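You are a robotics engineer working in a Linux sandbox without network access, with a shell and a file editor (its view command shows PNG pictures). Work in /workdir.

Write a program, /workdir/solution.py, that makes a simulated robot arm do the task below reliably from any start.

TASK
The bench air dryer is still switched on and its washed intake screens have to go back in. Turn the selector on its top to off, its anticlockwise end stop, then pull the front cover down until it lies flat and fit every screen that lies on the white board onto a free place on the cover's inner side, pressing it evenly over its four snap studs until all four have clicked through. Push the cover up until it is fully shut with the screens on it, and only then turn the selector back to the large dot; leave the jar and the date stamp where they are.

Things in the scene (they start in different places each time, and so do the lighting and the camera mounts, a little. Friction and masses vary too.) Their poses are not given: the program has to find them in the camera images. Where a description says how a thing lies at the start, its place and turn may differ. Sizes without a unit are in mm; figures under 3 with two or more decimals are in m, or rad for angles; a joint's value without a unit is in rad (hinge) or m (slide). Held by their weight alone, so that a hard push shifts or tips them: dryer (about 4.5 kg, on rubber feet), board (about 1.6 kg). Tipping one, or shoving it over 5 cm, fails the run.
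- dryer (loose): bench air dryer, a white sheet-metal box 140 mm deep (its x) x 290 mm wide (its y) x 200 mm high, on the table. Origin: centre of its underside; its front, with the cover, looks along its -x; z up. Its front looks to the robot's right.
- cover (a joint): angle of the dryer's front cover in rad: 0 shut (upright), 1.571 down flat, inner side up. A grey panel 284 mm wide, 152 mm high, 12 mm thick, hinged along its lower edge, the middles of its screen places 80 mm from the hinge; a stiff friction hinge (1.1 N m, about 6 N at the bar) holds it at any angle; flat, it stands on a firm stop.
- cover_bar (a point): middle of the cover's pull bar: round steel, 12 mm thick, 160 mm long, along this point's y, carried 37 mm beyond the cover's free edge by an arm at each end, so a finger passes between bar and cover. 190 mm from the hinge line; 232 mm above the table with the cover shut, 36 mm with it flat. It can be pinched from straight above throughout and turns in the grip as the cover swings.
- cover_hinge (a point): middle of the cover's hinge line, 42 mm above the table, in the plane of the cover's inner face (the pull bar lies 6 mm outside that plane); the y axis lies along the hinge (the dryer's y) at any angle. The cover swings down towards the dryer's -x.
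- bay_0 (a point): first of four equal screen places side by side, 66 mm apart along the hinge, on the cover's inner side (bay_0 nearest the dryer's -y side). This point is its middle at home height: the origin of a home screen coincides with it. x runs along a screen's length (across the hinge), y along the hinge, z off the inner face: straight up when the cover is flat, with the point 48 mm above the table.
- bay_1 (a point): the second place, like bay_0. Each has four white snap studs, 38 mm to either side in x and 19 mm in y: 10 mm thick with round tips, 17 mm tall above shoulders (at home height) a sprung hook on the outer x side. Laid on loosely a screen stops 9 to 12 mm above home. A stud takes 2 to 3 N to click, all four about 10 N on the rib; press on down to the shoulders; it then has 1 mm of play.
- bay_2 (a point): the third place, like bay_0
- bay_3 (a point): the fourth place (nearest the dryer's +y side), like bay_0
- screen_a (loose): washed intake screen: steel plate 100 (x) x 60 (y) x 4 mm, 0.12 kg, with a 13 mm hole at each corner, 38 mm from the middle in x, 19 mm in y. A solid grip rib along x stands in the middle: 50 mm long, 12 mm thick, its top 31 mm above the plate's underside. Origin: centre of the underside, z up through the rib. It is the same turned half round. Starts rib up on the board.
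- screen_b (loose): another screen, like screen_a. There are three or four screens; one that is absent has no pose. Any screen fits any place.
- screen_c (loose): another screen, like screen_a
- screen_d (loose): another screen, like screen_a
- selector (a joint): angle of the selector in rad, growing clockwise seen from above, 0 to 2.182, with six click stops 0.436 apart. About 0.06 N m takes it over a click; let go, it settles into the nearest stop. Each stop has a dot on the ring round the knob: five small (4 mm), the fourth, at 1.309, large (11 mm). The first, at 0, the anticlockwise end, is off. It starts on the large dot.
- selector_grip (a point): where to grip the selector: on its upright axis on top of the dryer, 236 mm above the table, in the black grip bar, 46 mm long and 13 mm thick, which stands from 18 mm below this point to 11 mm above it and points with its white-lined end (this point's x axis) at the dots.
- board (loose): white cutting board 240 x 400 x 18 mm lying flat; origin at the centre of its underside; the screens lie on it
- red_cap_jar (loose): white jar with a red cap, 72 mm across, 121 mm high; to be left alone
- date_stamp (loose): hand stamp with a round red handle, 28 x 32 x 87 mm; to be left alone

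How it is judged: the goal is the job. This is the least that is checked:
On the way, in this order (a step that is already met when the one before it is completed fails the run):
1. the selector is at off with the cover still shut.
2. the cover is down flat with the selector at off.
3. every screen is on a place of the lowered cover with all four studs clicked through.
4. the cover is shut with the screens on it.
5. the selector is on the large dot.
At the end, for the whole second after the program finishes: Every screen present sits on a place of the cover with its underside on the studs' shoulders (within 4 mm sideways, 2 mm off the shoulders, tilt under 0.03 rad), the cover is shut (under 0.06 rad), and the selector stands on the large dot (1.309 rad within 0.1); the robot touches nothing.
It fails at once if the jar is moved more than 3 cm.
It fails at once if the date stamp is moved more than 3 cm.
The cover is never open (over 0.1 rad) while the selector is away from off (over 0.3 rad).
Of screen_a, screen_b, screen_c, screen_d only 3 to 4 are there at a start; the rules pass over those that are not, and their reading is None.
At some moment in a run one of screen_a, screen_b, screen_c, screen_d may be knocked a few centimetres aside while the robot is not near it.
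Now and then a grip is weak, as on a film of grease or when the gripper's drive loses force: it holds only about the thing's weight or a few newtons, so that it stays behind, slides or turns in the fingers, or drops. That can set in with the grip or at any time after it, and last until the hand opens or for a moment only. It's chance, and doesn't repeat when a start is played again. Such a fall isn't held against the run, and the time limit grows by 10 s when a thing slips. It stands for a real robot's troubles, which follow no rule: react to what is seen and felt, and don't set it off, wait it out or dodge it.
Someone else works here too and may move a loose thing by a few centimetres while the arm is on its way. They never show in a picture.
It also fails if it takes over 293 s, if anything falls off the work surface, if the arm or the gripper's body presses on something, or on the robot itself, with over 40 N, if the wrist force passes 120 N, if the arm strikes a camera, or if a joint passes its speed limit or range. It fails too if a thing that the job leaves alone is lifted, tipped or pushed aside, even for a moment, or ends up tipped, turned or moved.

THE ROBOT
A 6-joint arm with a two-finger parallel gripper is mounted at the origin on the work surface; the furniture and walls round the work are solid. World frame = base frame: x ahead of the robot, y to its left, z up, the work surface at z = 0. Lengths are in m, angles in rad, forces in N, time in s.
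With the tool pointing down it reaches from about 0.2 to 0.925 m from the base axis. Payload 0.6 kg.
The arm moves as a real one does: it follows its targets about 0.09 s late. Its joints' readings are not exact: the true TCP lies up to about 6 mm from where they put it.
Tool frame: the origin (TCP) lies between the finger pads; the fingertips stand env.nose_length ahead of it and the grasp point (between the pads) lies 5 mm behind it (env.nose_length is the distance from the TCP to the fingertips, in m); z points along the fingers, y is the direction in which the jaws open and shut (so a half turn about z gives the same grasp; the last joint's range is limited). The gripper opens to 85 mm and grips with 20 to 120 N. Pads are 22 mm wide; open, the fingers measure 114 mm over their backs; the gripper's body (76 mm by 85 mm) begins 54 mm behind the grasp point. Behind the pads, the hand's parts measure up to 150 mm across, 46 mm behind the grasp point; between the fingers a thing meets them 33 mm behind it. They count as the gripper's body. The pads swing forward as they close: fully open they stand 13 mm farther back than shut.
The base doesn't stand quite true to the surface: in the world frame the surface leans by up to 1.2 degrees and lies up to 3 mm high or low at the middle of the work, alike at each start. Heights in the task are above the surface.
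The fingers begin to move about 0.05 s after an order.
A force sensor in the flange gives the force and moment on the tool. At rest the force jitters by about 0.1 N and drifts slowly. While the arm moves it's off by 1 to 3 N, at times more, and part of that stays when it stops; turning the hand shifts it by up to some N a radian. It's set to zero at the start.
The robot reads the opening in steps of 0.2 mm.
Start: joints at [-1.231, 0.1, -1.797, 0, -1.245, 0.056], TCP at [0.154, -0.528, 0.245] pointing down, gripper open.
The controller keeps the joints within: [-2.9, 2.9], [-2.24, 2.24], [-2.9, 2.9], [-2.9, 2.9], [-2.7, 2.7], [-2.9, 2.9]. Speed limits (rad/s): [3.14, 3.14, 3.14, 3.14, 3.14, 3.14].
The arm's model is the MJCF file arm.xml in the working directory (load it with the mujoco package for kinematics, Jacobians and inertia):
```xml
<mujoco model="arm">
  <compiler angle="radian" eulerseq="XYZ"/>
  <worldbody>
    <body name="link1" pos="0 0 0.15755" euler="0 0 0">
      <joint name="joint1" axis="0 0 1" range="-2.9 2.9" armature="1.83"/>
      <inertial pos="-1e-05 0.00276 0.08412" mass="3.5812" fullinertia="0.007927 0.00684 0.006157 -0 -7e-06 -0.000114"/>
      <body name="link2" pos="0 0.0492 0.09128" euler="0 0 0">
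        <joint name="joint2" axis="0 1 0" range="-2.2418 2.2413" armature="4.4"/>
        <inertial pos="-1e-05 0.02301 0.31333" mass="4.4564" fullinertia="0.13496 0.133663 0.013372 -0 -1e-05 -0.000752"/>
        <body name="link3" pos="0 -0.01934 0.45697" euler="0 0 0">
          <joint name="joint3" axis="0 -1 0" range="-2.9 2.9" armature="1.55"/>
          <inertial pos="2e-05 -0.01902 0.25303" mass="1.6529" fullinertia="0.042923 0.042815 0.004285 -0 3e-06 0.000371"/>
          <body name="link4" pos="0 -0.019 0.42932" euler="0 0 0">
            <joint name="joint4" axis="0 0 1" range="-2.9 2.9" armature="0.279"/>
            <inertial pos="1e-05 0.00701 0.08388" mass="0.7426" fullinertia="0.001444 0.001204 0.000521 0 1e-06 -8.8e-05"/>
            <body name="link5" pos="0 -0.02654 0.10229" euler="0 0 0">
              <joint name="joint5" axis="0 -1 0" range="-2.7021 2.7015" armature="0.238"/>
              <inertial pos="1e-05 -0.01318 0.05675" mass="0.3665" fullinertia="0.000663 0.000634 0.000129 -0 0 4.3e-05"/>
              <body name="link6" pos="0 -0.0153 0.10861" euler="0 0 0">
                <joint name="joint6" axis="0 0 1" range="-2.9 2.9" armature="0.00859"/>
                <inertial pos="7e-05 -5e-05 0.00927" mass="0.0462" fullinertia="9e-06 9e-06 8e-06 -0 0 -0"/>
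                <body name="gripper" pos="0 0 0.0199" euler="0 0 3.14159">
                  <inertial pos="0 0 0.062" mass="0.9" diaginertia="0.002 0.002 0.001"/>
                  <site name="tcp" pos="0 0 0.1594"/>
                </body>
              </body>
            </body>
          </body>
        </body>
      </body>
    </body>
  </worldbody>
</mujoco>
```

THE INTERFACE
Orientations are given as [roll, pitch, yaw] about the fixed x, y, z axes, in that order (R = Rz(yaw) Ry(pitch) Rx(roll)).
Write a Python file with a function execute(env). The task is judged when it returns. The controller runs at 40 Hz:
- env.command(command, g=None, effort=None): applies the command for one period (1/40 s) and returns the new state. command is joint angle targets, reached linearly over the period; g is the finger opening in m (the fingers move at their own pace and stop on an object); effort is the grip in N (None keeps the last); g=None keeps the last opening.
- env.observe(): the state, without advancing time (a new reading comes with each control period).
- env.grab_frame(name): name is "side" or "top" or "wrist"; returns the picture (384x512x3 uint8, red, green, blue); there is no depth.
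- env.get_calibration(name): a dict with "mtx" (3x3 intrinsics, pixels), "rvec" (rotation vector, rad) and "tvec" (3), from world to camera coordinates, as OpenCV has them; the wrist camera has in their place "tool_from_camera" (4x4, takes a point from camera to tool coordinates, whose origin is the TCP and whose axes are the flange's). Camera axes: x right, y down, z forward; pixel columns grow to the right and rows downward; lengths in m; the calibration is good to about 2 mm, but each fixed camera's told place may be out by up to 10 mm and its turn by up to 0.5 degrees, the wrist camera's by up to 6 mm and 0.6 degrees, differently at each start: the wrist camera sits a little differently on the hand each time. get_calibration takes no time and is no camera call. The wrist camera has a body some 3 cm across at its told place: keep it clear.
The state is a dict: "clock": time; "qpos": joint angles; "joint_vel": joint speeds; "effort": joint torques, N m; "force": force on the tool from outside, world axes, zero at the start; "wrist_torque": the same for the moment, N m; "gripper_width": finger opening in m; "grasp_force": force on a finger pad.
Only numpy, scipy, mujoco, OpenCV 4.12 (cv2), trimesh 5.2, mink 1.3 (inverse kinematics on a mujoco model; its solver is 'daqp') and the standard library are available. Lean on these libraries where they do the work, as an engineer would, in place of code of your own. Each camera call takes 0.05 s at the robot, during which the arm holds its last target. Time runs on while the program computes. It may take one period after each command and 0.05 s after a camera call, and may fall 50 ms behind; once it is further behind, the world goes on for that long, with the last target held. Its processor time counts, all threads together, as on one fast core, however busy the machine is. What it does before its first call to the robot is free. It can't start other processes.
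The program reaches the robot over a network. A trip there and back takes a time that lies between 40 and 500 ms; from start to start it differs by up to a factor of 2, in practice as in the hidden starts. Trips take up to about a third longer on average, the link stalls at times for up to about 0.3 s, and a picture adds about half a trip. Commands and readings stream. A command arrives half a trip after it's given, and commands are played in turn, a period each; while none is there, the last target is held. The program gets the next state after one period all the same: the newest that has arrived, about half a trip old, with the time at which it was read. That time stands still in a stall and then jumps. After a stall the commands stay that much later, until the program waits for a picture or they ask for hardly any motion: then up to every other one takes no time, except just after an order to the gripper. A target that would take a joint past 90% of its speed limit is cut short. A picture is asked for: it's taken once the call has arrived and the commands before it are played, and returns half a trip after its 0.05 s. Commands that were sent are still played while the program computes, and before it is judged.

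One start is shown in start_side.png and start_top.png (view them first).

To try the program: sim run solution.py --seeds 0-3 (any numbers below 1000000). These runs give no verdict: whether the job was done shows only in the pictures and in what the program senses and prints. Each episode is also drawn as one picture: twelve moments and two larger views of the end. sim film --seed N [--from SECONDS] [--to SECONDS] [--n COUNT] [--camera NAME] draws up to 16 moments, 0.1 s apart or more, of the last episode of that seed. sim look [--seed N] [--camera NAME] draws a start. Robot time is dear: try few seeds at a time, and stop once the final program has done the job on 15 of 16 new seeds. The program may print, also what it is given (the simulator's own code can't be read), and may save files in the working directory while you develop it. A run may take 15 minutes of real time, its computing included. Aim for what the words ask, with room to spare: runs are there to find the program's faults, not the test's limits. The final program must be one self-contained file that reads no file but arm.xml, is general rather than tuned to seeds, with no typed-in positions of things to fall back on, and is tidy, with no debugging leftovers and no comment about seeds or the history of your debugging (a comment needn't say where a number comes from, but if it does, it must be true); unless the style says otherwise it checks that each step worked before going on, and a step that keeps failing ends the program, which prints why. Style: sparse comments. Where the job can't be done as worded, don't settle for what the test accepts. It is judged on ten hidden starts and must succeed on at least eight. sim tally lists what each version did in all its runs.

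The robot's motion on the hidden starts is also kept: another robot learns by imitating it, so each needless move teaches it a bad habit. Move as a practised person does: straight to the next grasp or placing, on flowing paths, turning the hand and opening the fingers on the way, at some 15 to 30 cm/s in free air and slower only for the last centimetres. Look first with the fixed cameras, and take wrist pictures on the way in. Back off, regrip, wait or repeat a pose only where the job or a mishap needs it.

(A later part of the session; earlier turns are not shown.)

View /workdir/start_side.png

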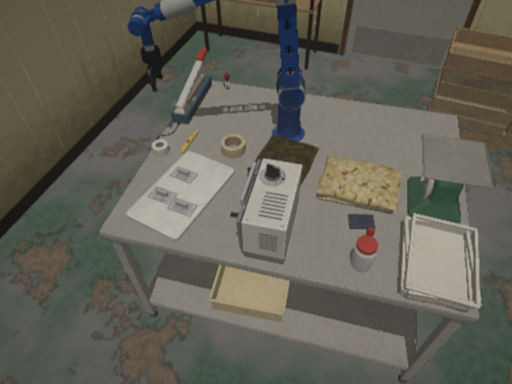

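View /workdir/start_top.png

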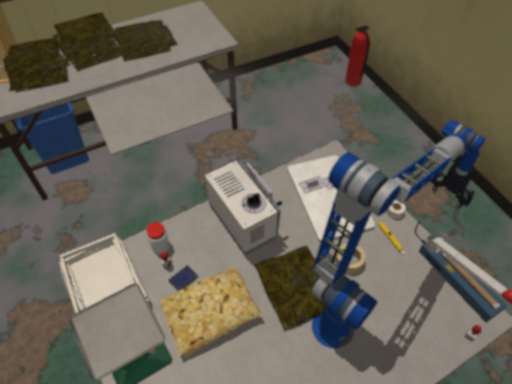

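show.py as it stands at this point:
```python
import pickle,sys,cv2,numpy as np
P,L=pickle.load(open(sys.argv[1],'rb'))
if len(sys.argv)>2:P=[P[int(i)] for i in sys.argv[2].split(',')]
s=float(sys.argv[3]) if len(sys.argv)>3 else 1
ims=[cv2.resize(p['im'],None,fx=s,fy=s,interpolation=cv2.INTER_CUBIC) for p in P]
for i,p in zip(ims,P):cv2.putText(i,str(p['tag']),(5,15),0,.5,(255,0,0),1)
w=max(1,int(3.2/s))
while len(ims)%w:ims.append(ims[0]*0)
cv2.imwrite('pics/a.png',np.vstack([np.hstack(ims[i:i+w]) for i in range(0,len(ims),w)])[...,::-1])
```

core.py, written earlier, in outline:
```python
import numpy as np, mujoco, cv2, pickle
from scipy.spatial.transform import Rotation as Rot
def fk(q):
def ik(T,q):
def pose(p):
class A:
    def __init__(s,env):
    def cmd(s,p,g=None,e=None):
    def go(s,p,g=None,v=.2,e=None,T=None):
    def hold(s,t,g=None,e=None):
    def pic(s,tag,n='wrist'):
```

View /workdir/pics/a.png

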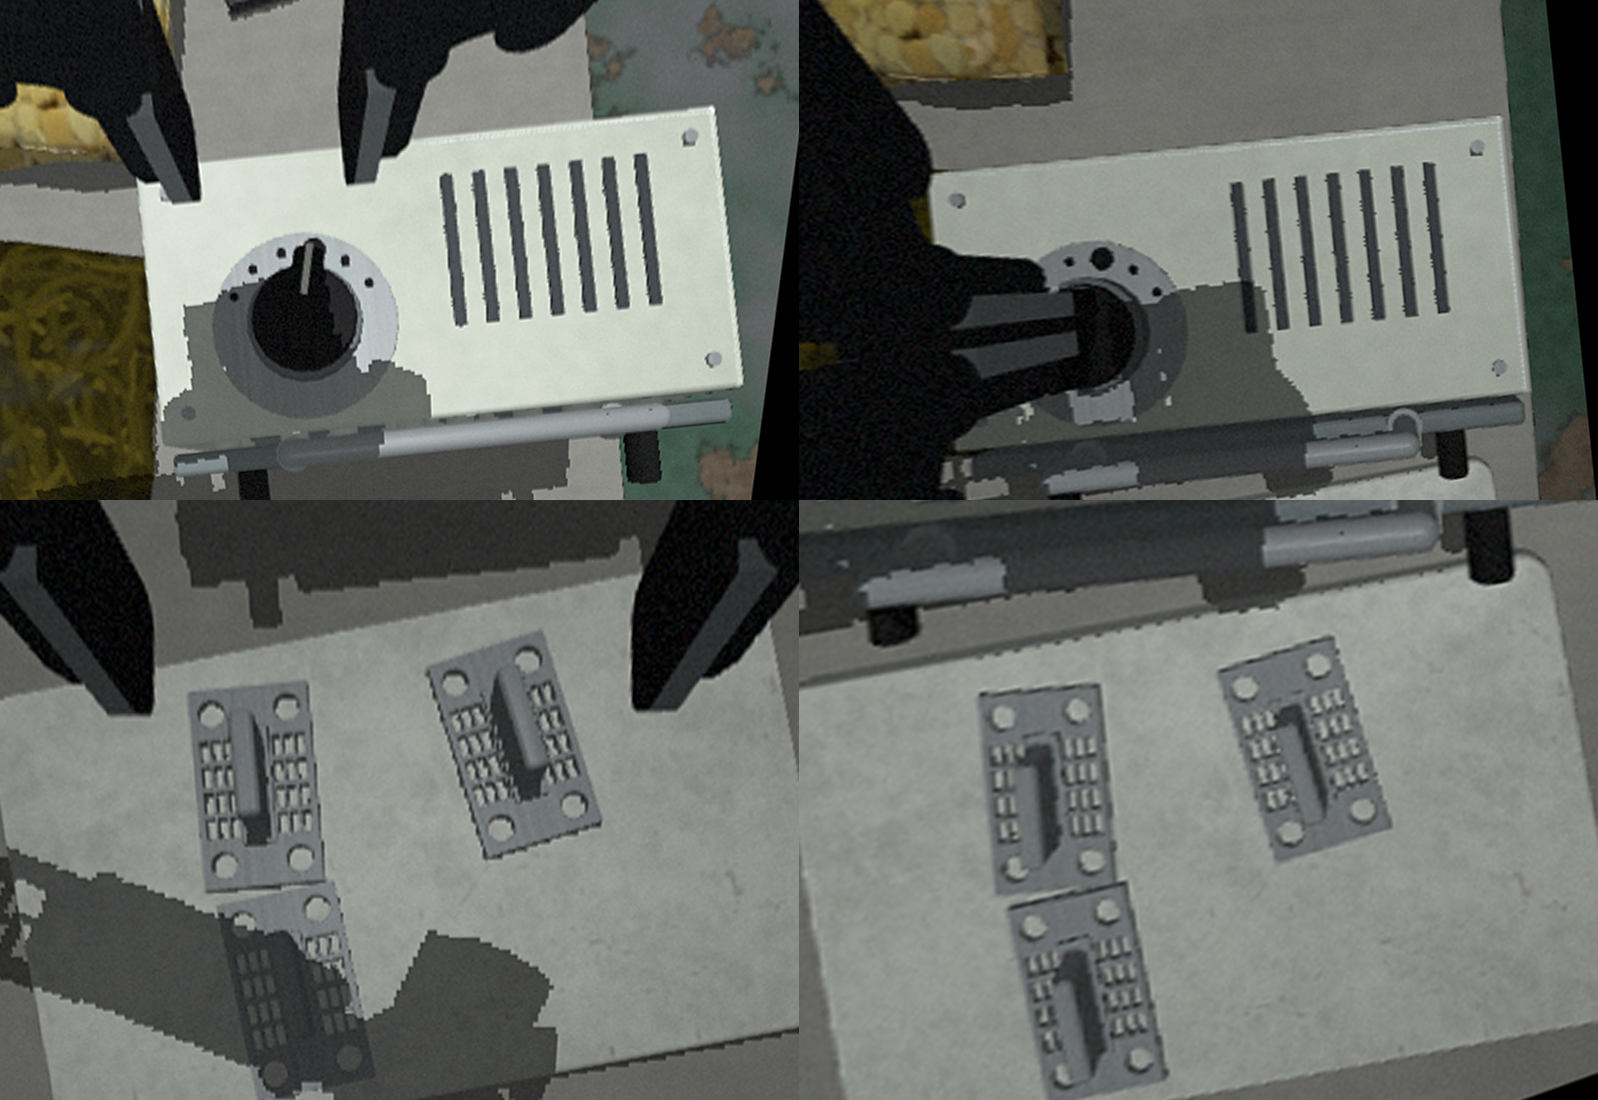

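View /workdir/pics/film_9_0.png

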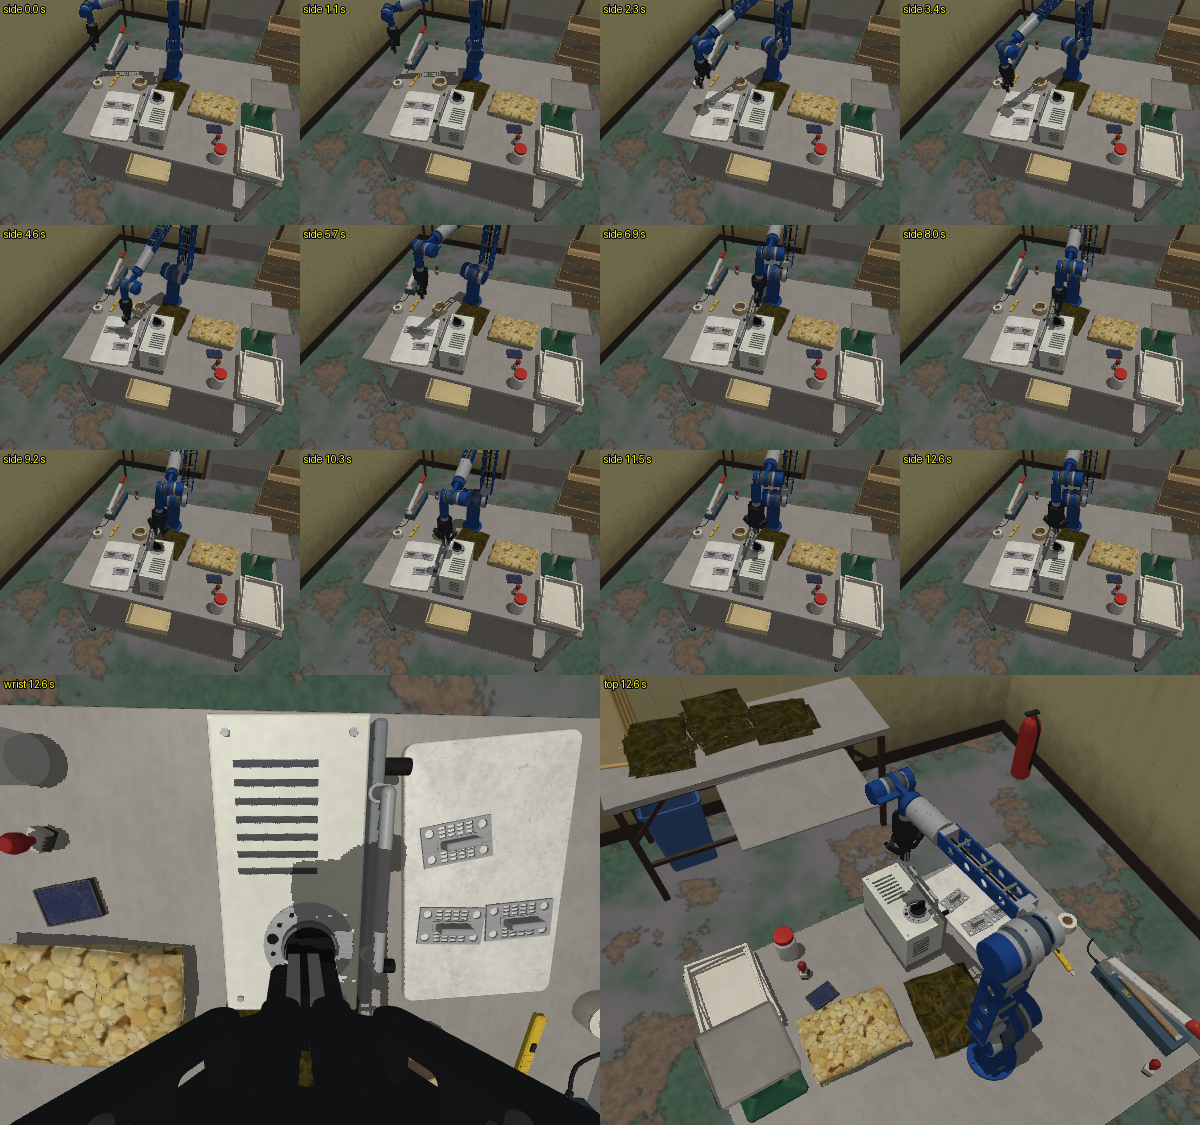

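```bash
cd /workdir; cat > vis.py <<'E'
import numpy as np, cv2
def line(a,b,z,step=.004):
    """Edge points from a to b and their normals; the bright side is on the left."""
    a,b=np.array(a,float),np.array(b,float);L=np.linalg.norm(b-a);n=max(1,round(L/step));d=(b-a)/L
    p=a+np.outer((np.arange(n)+.5)/n,b-a)
    return np.c_[p,np.full(n,z),np.tile([-d[1],d[0],0],(n,1))]
def box(x,y,w,h,z,sign,step=.004):
    c=[(x-w/2,y-h/2),(x+w/2,y-h/2),(x+w/2,y+h/2),(x-w/2,y+h/2)]
    e=np.vstack([line(c[i-1],c[i],z,step) for i in range(4)]);e[:,3:]*=sign;return e
def disc(x,y,r,z,sign,n=12):
    a=np.arange(n)*2*np.pi/n;d=np.c_[np.cos(a),np.sin(a),0*a]
    return np.c_[[x,y,z]+r*d,-sign*d]
TOP=np.vstack([box(0,0,.14,.29,.2,1,.006),disc(-.018,.069,.046,.2,-1,30)]+[box(.0125,-.008-.0163*i,.076,.006,.2,-1,.006) for i in range(7)])
SCREEN=np.vstack([box(0,0,.1,.06,.004,-1)]+[disc(x,y,.0065,.004,1) for x in(-.038,.038) for y in(-.019,.019)])
BOARD=box(0,0,.24,.4,.018,1,.008)
def rect(im,K,C,z,c,half,s):
    A=np.array([[s,0,c[0]-half[0]],[0,s,c[1]-half[1]],[0,0,z]]);H=C[:3,:3]@A;H[:,2]+=C[:3,3]
    return cv2.warpPerspective(im,K@H,(int(2*half[0]/s),int(2*half[1]/s)),flags=cv2.INTER_LINEAR|cv2.WARP_INVERSE_MAP,borderMode=cv2.BORDER_REPLICATE)
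def search(im,K,C,model,z,c,half,s,yaws,eps=.02):
    r=np.linalg.norm(model[:,:2],axis=1).max();k=int(r/s)+2
    g=cv2.GaussianBlur(rect(im,K,C,z,c,np.add(half,k*s),s),(0,0),.8)
    G=np.dstack([cv2.Sobel(g,-1,1,0),cv2.Sobel(g,-1,0,1)])/8;G/=np.linalg.norm(G,axis=2,keepdims=True)+eps
    out=[]
    for a in yaws:
        R=np.array([[np.cos(a),np.sin(a)],[-np.sin(a),np.cos(a)]]);p=np.rint(model[:,:2]@R/s).astype(int)+k
        t=np.zeros((2*k+1,2*k+1,2),np.float32);np.add.at(t,(p[:,1],p[:,0]),model[:,3:5]@R/len(p))
        out.append(cv2.matchTemplate(G,t,cv2.TM_CCORR))
    out=np.array(out);best=out.max(0);arg=out.argmax(0);res=[]
    for _ in range(6):
        _,v,_,(i,j)=cv2.minMaxLoc(best);res.append((c[0]-half[0]+i*s,c[1]-half[1]+j*s,yaws[arg[j,i]],v));cv2.circle(best,(i,j),int(.05/s),-1,-1)
    return np.array(res)
def lg(im):return np.log(im.astype(np.float32).mean(2)+8)
def ext(c):
    C=np.eye(4);C[:3,:3]=cv2.Rodrigues(c['rvec'])[0];C[:3,3]=c['tvec'];return C
E
cat > m3.py <<'E'
from vis import *
import pickle,glob,time
np.set_printoptions(precision=3,suppress=True,linewidth=200)
D=[pickle.load(open(f,'rb')) for f in sorted(glob.glob('data/g*'))]
ims=[]
for d in D:
    t=time.process_time()
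    r=[search(lg(d[n]),d['c'+n]['mtx'],ext(d['c'+n]),TOP,.2,(.5,.1),(.25,.3),.003,np.pi/2+np.arange(-.6,.6,.04))[:2] for n in('side','top')]
    K,C=d['cside']['mtx'],ext(d['cside'])
    b=search(lg(d['side']),K,C,BOARD,.018,(.5,-.3),(.2,.2),.004,np.pi/2+np.arange(-.8,.8,.02),.01)[:2]
    s=search(lg(d['side']),K,C,SCREEN,.022,b[0],(.2,.16),.002,np.arange(0,np.pi,.1))
    print(r[0][0],r[0][1,3].round(2),r[1][0],b[0],b[1,3].round(2),s[:,3],time.process_time()-t)
    im=rect(d['side'],K,C,.02,(.52,-.15),(.25,.35),.00125)
    def draw(m,p,col):
        R=np.array([[np.cos(p[2]),np.sin(p[2])],[-np.sin(p[2]),np.cos(p[2])]])
        for q in (m[:,:2]@R+p[:2]-(.27,-.5))/.00125:cv2.circle(im,tuple(map(int,q)),1,col,-1)
    p=(r[0][0]+r[1][0])/2
    draw(np.vstack([box(0,0,.14,.29,0,1),box(-.075-.076,0,.152,.284,0,1),box(-.265,0,.012,.16,0,1),disc(-.21,.1,.008,0,1),disc(-.21,-.1,.008,0,1)]),p,(255,0,0));draw(BOARD,b[0],(0,0,255))
    for q in s[:4]:draw(SCREEN,q,(0,255,0))
    ims.append(im[::-1])
cv2.imwrite('pics/a.png',np.vstack([np.hstack(ims[i:i+4]) for i in(0,4)])[...,::-1])
E
python m3.py
```

View /workdir/pics/a.png

```text
[0.514 0.067 1.691 0.775] 0.41 [0.52  0.058 1.651 0.659] [ 0.5   -0.224  1.771  0.876] 0.55 [0.628 0.548 0.545 0.347 0.318 0.297] 1.2065293009999998
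[0.541 0.097 1.771 0.76 ] 0.42 [0.529 0.115 1.771 0.671] [ 0.484 -0.216  1.731  0.891] 0.67 [0.656 0.546 0.533 0.253 0.237 0.231] 1.3156817980000002
[0.544 0.199 1.691 0.797] 0.43 [0.544 0.19  1.691 0.692] [ 0.508 -0.244  1.731  0.894] 0.52 [0.61  0.577 0.528 0.245 0.22  0.209] 1.2440747390000002
[0.535 0.223 1.571 0.744] 0.37 [0.532 0.217 1.571 0.65 ] [ 0.528 -0.256  1.571  0.858] 0.6 [0.523 0.523 0.511 0.256 0.202 0.201] 1.2249113720000002
[0.547 0.163 1.691 0.722] 0.43 [0.529 0.172 1.651 0.652] [ 0.504 -0.268  1.631  0.866] 0.64 [0.517 0.476 0.456 0.249 0.237 0.212] 1.2923862229999994
[0.532 0.085 1.611 0.761] 0.42 [0.526 0.085 1.611 0.653] [ 0.508 -0.252  1.751  0.857] 0.57 [0.532 0.528 0.528 0.276 0.27  0.269] 1.3116618130000006
[0.547 0.097 1.691 0.76 ] 0.42 [0.55  0.082 1.691 0.648] [ 0.504 -0.24   1.791  0.861] 0.61 [0.536 0.427 0.427 0.262 0.238 0.232] 1.2436775180000001
[0.52  0.169 1.571 0.767] 0.39 [0.532 0.172 1.571 0.696] [ 0.5   -0.216  1.651  0.88 ] 0.67 [0.619 0.551 0.482 0.26  0.245 0.243] 1.2626556499999992
```

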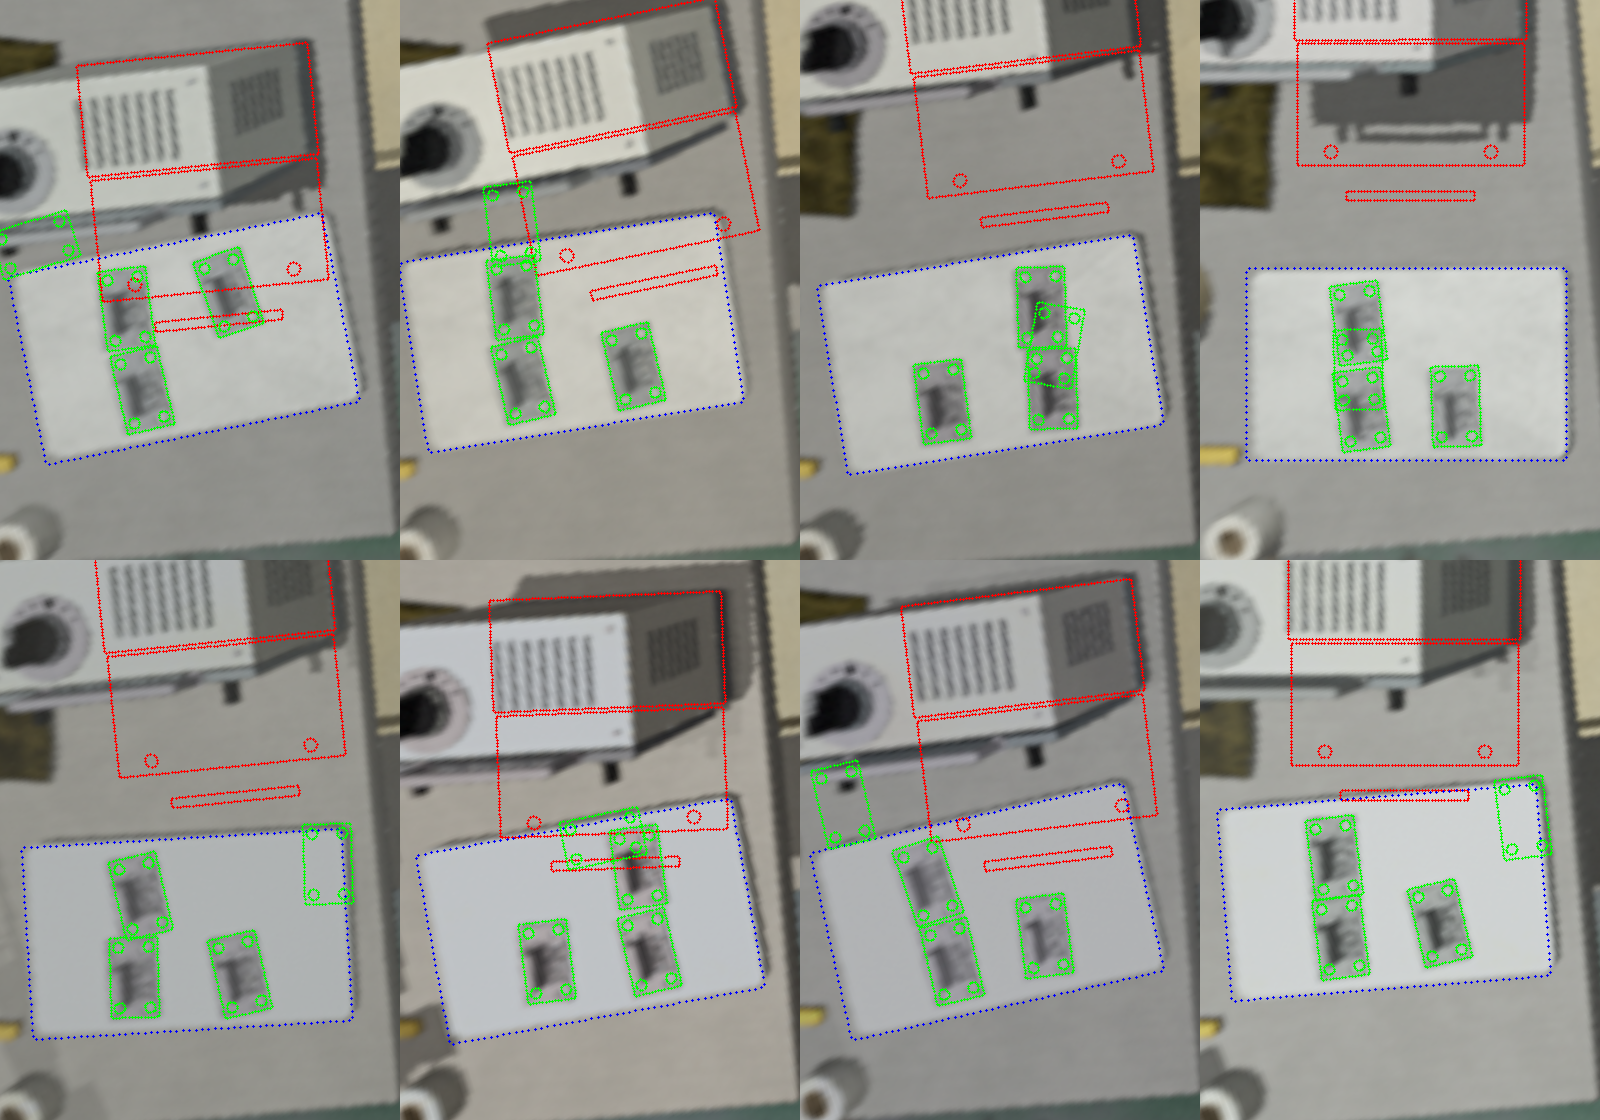

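```bash
cd /workdir; cat > m4.py <<'E'
import pickle,glob,cv2,numpy as np
D=[pickle.load(open(f,'rb')) for f in sorted(glob.glob('data/g*'))]
P,L=pickle.load(open('data/e1.pkl','rb'))
K=D[0]['cwrist']['mtx'];C=np.linalg.inv(D[0]['cwrist']['tool_from_camera'])
def pr(p):
    q=K@(C[:3,:3]@p+C[:3,3]);return q[:2]/q[2]
ims=[]
for im,w in [(d['wrist'],.08544) for d in D[:5]]+[(P[i]['im'],P[i]['st']['gripper_width']) for i in (2,5,6)]:
    print(w)
    o=cv2.resize(((im[220:,100:420]/255)**.6*255).astype(np.uint8),None,fx=2.5,fy=2.5,interpolation=cv2.INTER_NEAREST)
    for sx in(-1,1):
      for sy in(-1,1):
        for dz in (0,.0375):
          u=pr(np.array([sx*.011,sy*w/2,(.001 if w>.08 else .012)-dz]));cv2.circle(o,tuple(((u+.5-(100,220))*2.5).astype(int)),2,(255,0,0),-1)
    ims.append(o)
cv2.imwrite('pics/a.png',np.vstack([np.hstack(ims[i:i+2]) for i in(0,2,4,6)])[...,::-1])
E
python m4.py
```

View /workdir/pics/a.png

```text
0.08544
0.08544
0.08544
0.08544
0.08544
0.03504
0.030000000000000002
0.012960000000000001
```

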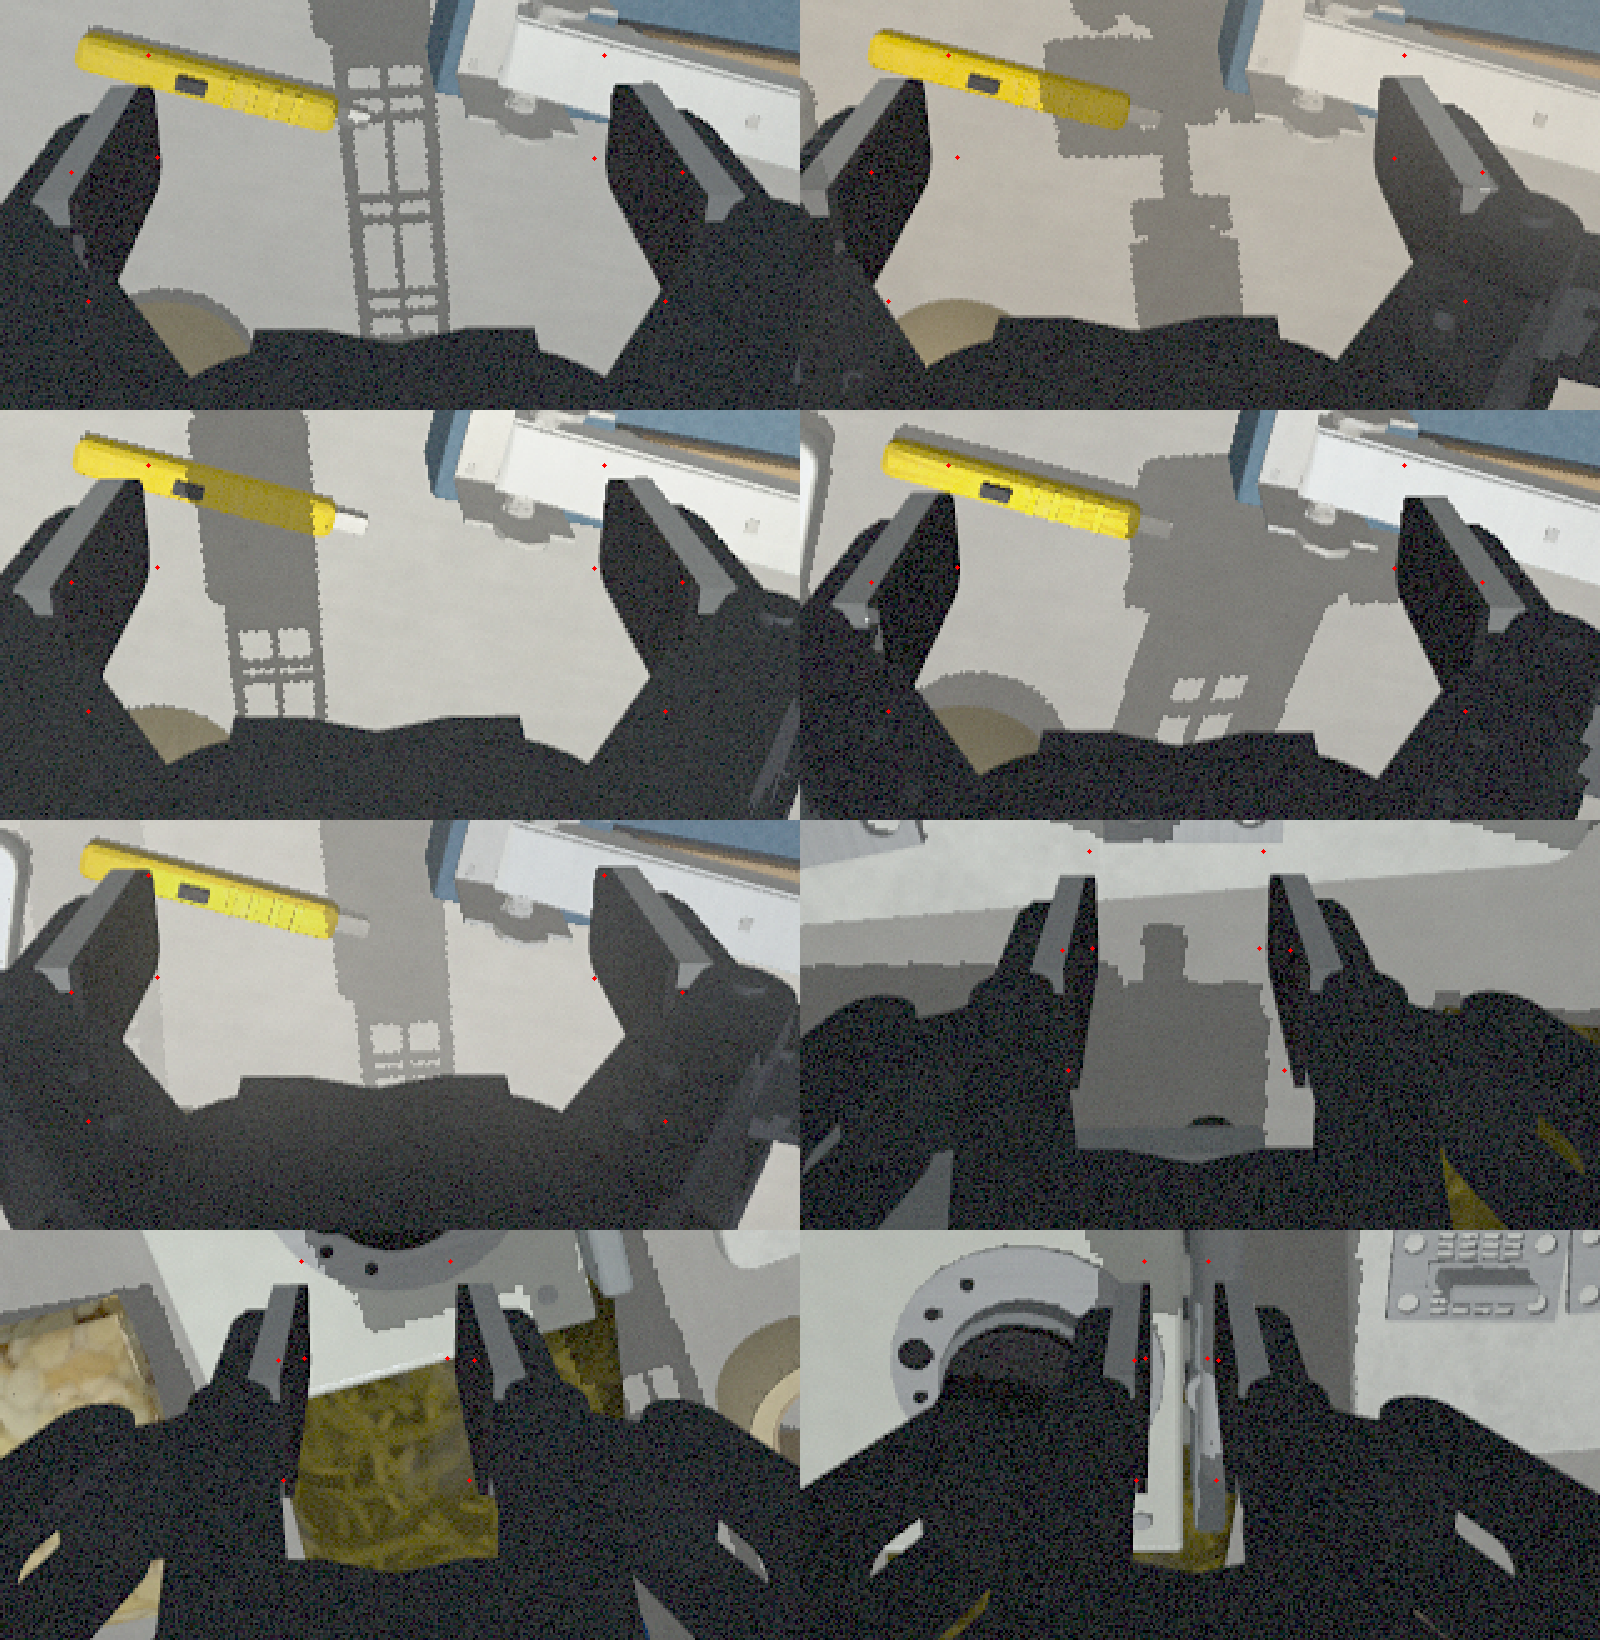

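```bash
cd /workdir; cat core.py vis.py > e2.py; cat >> e2.py <<'E'
import time
def execute(env):
    a=A(env);h=-np.pi/2
    r=[]
    for n in('side','top'):
        c=env.get_calibration(n);r.append(search(lg(env.grab_frame(n)),c['mtx'],ext(c),TOP,.2,(.5,.1),(.25,.3),.003,np.pi/2+np.arange(-.6,.6,.04))[0])
    d=np.mean(r,0);print(d)
    a.pic('start')
    a.go([.45,-.2,.36,h])
    global pose
    p0=pose;tilt=np.zeros(2)
    def pose(p):
        T=p0(p);T[:3,:3]=T[:3,:3]@Rot.from_rotvec([*tilt,0]).as_matrix();return T
    for yaw,z,tl in[(-1.57,.36,(0,0)),(-1.57,.3,(0,0)),(-1.57,.34,(.35,0)),(-1.57,.34,(-.35,0)),(-1.57,.34,(0,.35)),(-1.57,.34,(0,-.3)),(-.8,.36,(0,0)),(0,.36,(0,0)),(0,.36,(.3,0)),(0,.36,(0,.3)),(.8,.36,(0,0)),(1.57,.36,(0,0)),(1.57,.3,(0,0))]:
        t0=tilt.copy();s0=a.p;tilt[:]=tl;R=pose([0,0,0,yaw])[:3,:3];s1=np.r_[np.r_[d[:2],.2]-R[:,2]*(z-.2),yaw]
        for i in range(1,45):
            u=i/44;u=u*u*(3-2*u);tilt[:]=t0+(np.array(tl)-t0)*u;a.cmd(s0+(s1-s0)*u)
        a.hold(.2);a.pic('v')
    pickle.dump((a.pics,d),open('data/cal_%d_%d.pkl'%(d[0]*1000,d[1]*1000),'wb'))
E
sim run e2.py --seeds 0-3; ls data; python show.py $(ls data/cal*|head -1) 0,1,2,3,4,5,6,7,8,9,10,11 .75
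```

View /workdir/pics/a.png

```text
seed 0: ran (27.07 s, 0.23 s of it while the program computed)
  peaks (forces smoothed over 0.04 s; joint_speed as a share of its limit): {'wrist_N': 1.08, 'joint_speed': 0.36}
  printed:
    [0.517      0.0625     1.67079633 0.71672612]
seed 1: ran (26.26 s, 0.17 s of it while the program computed)
  peaks (forces smoothed over 0.04 s; joint_speed as a share of its limit): {'wrist_N': 1.27, 'joint_speed': 0.37}
  printed:
    [0.535      0.106      1.77079633 0.71527806]
seed 2: ran (27.29 s, 0.24 s of it while the program computed)
  peaks (forces smoothed over 0.04 s; joint_speed as a share of its limit): {'wrist_N': 1.72, 'joint_speed': 0.4}
  printed:
    [0.5335     0.22       1.57079633 0.69772092]
seed 3: ran (27.76 s, 0.22 s of it while the program computed)
  peaks (forces smoothed over 0.04 s; joint_speed as a share of its limit): {'wrist_N': 1.63, 'joint_speed': 0.39}; upsets: ['dryer was moved 25 mm at 6.3 s']
  printed:
    [0.544      0.1945     1.69079633 0.74421757]
seed 0 drawn, picture: /workdir/pics/film_13_0.png
seed 1 drawn, picture: /workdir/pics/film_13_1.png
seed 2 drawn, picture: /workdir/pics/film_13_2.png
seed 3 drawn, picture: /workdir/pics/film_13_3.png
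4 run
cal_517_62.pkl
cal_533_220.pkl
cal_534_106.pkl
cal_544_194.pkl
e1.pkl
g0_55839.pkl
g1_72431.pkl
g2_73773.pkl
g3_75062.pkl
g4_75995.pkl
g5_86776.pkl
g6_87144.pkl
g7_88833.pkl
```

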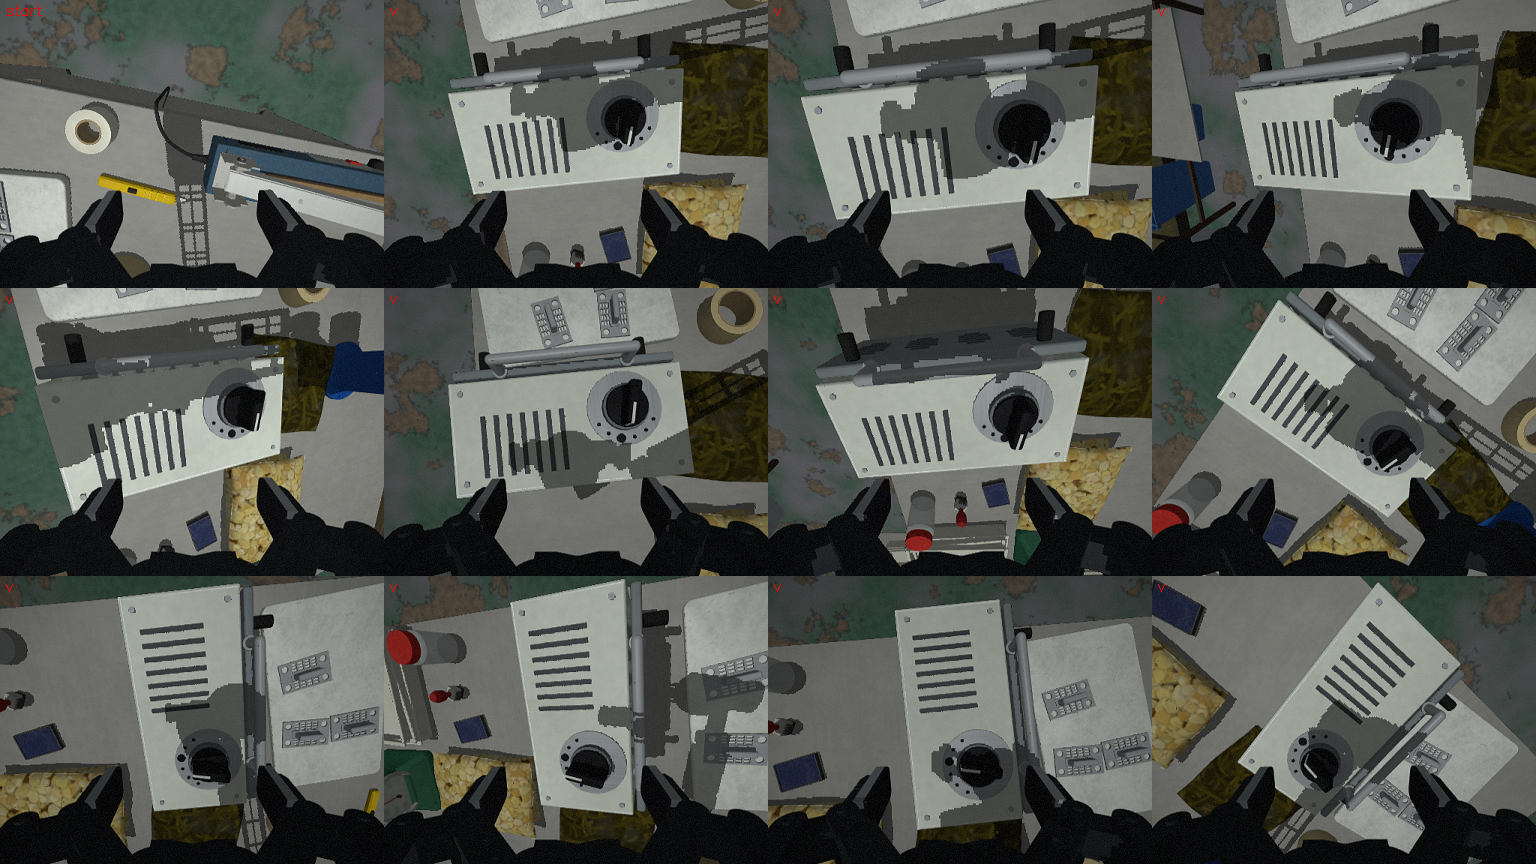

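```bash
cd /workdir; cat >> vis.py <<'E'
from scipy.spatial.transform import Rotation as Rot
def se3(v):
    T=np.eye(4);T[:3,:3]=cv2.Rodrigues(np.array(v[3:],float))[0];T[:3,3]=v[:3];return T
def place(x,y,z,a):return se3([x,y,z,0,0,a])
def proj(K,C,P):
    q=(P@C[:3,:3].T+C[:3,3])@K.T;return q[:,:2]/q[:,2:]
def edges(g,K,C,model,reach):
    u=proj(K,C,model[:,:3]);tan=np.cross(model[:,3:],[0,0,1]) if model.shape[1]==6 else model[:,6:]
    t=proj(K,C,model[:,:3]+1e-4*tan)-u;n=np.c_[-t[:,1],t[:,0]];n/=np.linalg.norm(n,axis=1,keepdims=True)
    n*=np.sign(((proj(K,C,model[:,:3]+1e-4*model[:,3:6])-u)*n).sum(1))[:,None]
    s=np.arange(-reach-1,reach+1.01,.5);xy=(u[:,None]+s[:,None]*n[:,None]).astype(np.float32)
    v=cv2.remap(g,xy,None,cv2.INTER_LINEAR,borderMode=cv2.BORDER_REPLICATE)
    d=v[:,2:]-v[:,:-2];c=d/(v[:,2:]+v[:,:-2]+20);s=s[1:-1]
    pk=np.zeros_like(d,bool);pk[:,1:-1]=(d[:,1:-1]>=d[:,:-2])&(d[:,1:-1]>d[:,2:])
    k=(np.minimum(c,.12)*pk*np.exp(-.5*(s/reach)**2)).argmax(1).clip(1,len(s)-2);i=np.arange(len(u))
    a,b,e=d[i,k-1],d[i,k],d[i,k+1];off=s[k]+.25*(a-e)/np.minimum(a-2*b+e,-1e-6)
    ok=pk[i,k]&(c[i,k]>.02)&(u>3).all(1)&(u<(508,380)).all(1)
    return u+off[:,None]*n,n,ok
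def gray(im):return cv2.GaussianBlur(im.astype(np.float32).mean(2),(0,0),.7)
def fit(g,K,C,model,T,sig,reaches=(6,4,2,2)):
    v=np.zeros(6);W=1/np.array(sig)
    for r in reaches:
        m,n,ok=edges(g,K,C@T@se3(v),model,r);m,n,P=m[ok],n[ok],model[ok,:3]
        f=lambda v:((proj(K,C@T@se3(v),P)-m)*n).sum(1)
        for _ in range(3):
            e=f(v);J=np.array([(f(v+d)-e)/1e-6 for d in np.eye(6)*1e-6]).T;w=1/(1+(e/(r/4))**2)
            v=v-np.linalg.solve(J.T@(J*w[:,None])+np.diag(W*W),J.T@(w*e)+W*W*v)
    return T@se3(v),(abs(f(v))<1).sum()/len(model)
E
cat > ba.py <<'E'
from vis import *
from core import fk
import pickle,glob
from scipy.optimize import least_squares
np.set_printoptions(precision=2,suppress=True,linewidth=200)
def top(m):
    return np.vstack([box(0,0,.14,.29,.2,1,.006),disc(m[0],m[1],m[2],.2+m[7],-1,30)]+[box(m[3],m[4]-m[5]*i,m[6],m[8],.2+m[9],-1,.006)[np.r_[0,1:14,14,15:28]] if 0 else vent(m,i) for i in range(7)])
def vent(m,i):
    b=box(0,0,.076,.006,.2,-1,.006);b[:,0]*=m[6]/.076;b[:,1]*=m[8]/.006;b[:,:3]+=(m[3],m[4]-m[5]*i,m[9]);return b
m0=np.array([-.018,.069,.046,.0125,-.008,.0163,.076,.001,.006,0.0003])
S=[]
for f in sorted(glob.glob('data/cal*')):
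    P,d=pickle.load(open(f,'rb'));V=[]
    for p in P[(3 if '544' in f else 1):]:
        K=p['cal']['mtx'];X=p['cal']['tool_from_camera'];C=np.linalg.inv(p['T']@X)
        r=search(lg(p['im']),K,C,TOP,.2,d,(.04,.04),.002,d[2]+np.arange(-.15,.15,.02))[0]
        g=gray(p['im']);T,sc=fit(g,K,C,top(m0),place(r[0],r[1],0,r[2]),[.01]*3+[.03]*3)
        print((T@[0,0,.2,1])[:3]*1000,np.degrees(Rot.from_matrix(T[:3,:3]).as_euler('xyz')),r[3].round(2),round(sc,2))
        V.append((p['st']['qpos'],*edges(g,K,C@T,top(m0),2)))
    S.append((V,T));print()
def res(x):
    m=m0+x[:10];mod=top(m)[:,:3];o=[x[:10]/.01]
    for k,(V,T) in enumerate(S):
        y=x[11+18*k:29+18*k];o.append(y[12:]/.004*3)
        for q,u,n,ok in V:
            pp=proj(K,np.linalg.inv(fk(q+y[12:])@se3(y[:6])@X)@T@se3(y[6:12]),mod[ok]);c=(pp-K[:2,2]);pp=pp+c*x[10]*(c**2).sum(1,keepdims=True)/K[0,0]**2
            o.append(((pp-u[ok])*n[ok]).sum(1))
    return np.concatenate(o)
r=least_squares(res,np.zeros(11+18*len(S)),loss='soft_l1',f_scale=.4,x_scale=.001,max_nfev=25);x=r.x
print('med',np.median(abs(r.fun)),'model',(m0+x[:10])*1000,'k1',x[10])
out=[]
for k,(V,T) in enumerate(S):
    y=x[11+18*k:29+18*k];Xt=se3(y[:6])@X;Tt=T@se3(y[6:12]);out.append(Xt)
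    print('cam',(Xt-X)[:3,3]*1000,np.degrees(y[3:6]),'dq',np.degrees(y[12:]),'dryer',Tt[:3,3]*1000,'normal',Tt[:3,2]*1000)
pickle.dump(out,open('data/Xtrue.pkl','wb'))
E
time python ba.py
```

```text
[519.23  62.08 199.43] [-0.14  0.78 95.97] 0.89 0.94
[518.49  62.05 199.83] [-0.22  0.63 96.01] 0.83 0.89
[518.5   62.27 200.94] [ 0.02  0.81 95.96] 0.88 0.91
[518.52  62.04 199.17] [-0.49  0.36 95.89] 0.82 0.86
[519.1   62.31 198.07] [ 0.    0.08 95.97] 0.8 0.93
[518.58  61.69 200.31] [-0.17  0.28 95.94] 0.83 0.88
[516.32  61.1  198.93] [-0.05  0.39 96.  ] 0.88 0.95
[515.02  58.86 198.55] [ 0.41  0.05 95.94] 0.9 0.96
[514.86  58.66 198.72] [ 0.32  0.06 96.04] 0.91 0.96
[515.6   58.75 198.3 ] [ 0.64 -0.15 96.1 ] 0.89 0.99
[516.07  56.1  198.42] [ 0.64 -0.55 95.82] 0.87 0.94
[518.81  55.33 199.12] [ 0.9   0.08 95.81] 0.86 0.95
[519.32  55.57 199.63] [ 0.89  0.23 95.85] 0.83 0.87

[520.13 217.43 195.28] [ 0.51  0.66 89.85] 0.82 0.94
[520.15 217.02 196.19] [ 0.39  0.27 90.03] 0.79 0.86
[520.83 216.92 197.41] [ 0.76  0.45 90.2 ] 0.84 0.91
[518.67 217.19 196.01] [ 0.14  0.47 89.78] 0.83 0.88
[520.28 216.2  194.16] [ 0.44 -0.06 89.82] 0.81 0.95
[519.78 217.55 197.09] [ 0.54  0.27 90.18] 0.83 0.89
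[516.77 215.18 195.12] [ 0.19  0.52 89.84] 0.81 0.93
[515.85 211.93 194.58] [ 0.24  0.52 89.81] 0.82 0.96
[515.69 213.14 194.3 ] [ 0.35  0.91 89.97] 0.8 0.93
[517.59 211.72 194.17] [ 0.45  0.33 89.82] 0.82 0.95
[517.99 208.86 194.53] [-0.1  -0.49 89.79] 0.82 0.92
[521.83 208.41 195.14] [ 0.16 -0.36 89.71] 0.87 0.93
[521.52 208.4  196.01] [ 0.07  0.2  89.78] 0.82 0.85

[547.43  98.61 198.77] [  0.25   0.49 100.92] 0.86 0.91
[547.05  98.62 199.09] [  0.15   0.48 100.91] 0.84 0.9
[546.63  98.93 202.  ] [  0.35   0.54 100.86] 0.84 0.91
[546.35  98.49 196.55] [ -0.11   0.4  100.92] 0.82 0.88
[547.4   98.4  197.64] [  0.22   0.19 100.98] 0.88 0.87
[546.95  98.32 199.6 ] [  0.23   0.21 101.03] 0.77 0.83
[543.69 101.25 198.25] [  0.19   0.37 100.95] 0.86 0.9
[538.98 100.99 197.76] [  0.47   0.38 100.99] 0.84 0.86
[538.83 100.75 199.5 ] [  0.37   0.13 101.07] 0.79 0.86
[539.77 100.89 197.76] [  0.66   0.07 101.03] 0.81 0.89
[536.11  97.57 197.65] [  0.54  -0.13 100.81] 0.89 0.93
[536.86  93.29 197.95] [  0.59  -0.13 100.83] 0.88 0.93
[537.01  93.55 198.57] [  0.48   0.19 100.87] 0.84 0.85

[531.22 214.7  201.01] [ 0.18  0.83 96.54] 0.82 0.91
[531.37 214.97 198.34] [-0.26  0.43 96.56] 0.72 0.81
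[531.93 215.3  198.93] [-0.02  0.72 96.39] 0.75 0.83
[531.61 213.79 199.05] [-0.04 -0.31 96.59] 0.8 0.84
[531.3 215.3 198.8] [ 0.03  0.03 96.53] 0.8 0.92
[530.16 215.84 198.56] [ 0.28  0.46 96.48] 0.86 0.93
[529.93 215.39 199.19] [ 0.24  0.11 96.61] 0.83 0.88
[530.37 215.97 199.  ] [ 0.55  0.48 96.45] 0.87 0.91
[529.33 215.25 198.07] [ 0.85  0.42 96.44] 0.81 0.9
[529.57 214.09 198.33] [ 0.81  0.25 96.4 ] 0.85 0.88
[529.8  214.56 199.13] [ 0.69  0.37 96.45] 0.83 0.86

med 0.18720359542913384 model [-18.12  68.48  46.39  12.02  -9.01  16.08  75.65   2.8    6.29   1.85] k1 0.019826168863240096
cam [ 2.84 -2.67 -0.59] [-0.55  0.18  0.  ] dq [ 0.    0.01  0.01  0.11 -0.02  0.  ] dryer [518.3   58.93  -1.75] normal [ -1.29   3.   999.99]
cam [ 4.41 -0.76 -3.12] [ 0.2   0.05 -0.66] dq [-0.    0.    0.06  0.09 -0.02  0.  ] dryer [521.33 213.33  -2.01] normal [ -4.8    0.22 999.99]
cam [ 2.1   3.93 -1.42] [-0.21  0.18 -0.1 ] dq [ 0.    0.01 -0.03  0.11 -0.   -0.  ] dryer [541.09  96.37  -2.29] normal [  -0.62    1.42 1000.  ]
cam [-0.95 -0.32 -0.14] [-0.3   0.26  0.01] dq [-0.   -0.07  0.06  0.11 -0.02 -0.  ] dryer [531.02 215.12  -1.23] normal [ -4.87   1.7  999.99]

real	0m24.576s
user	0m40.211s
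sys	0m0.317s
```

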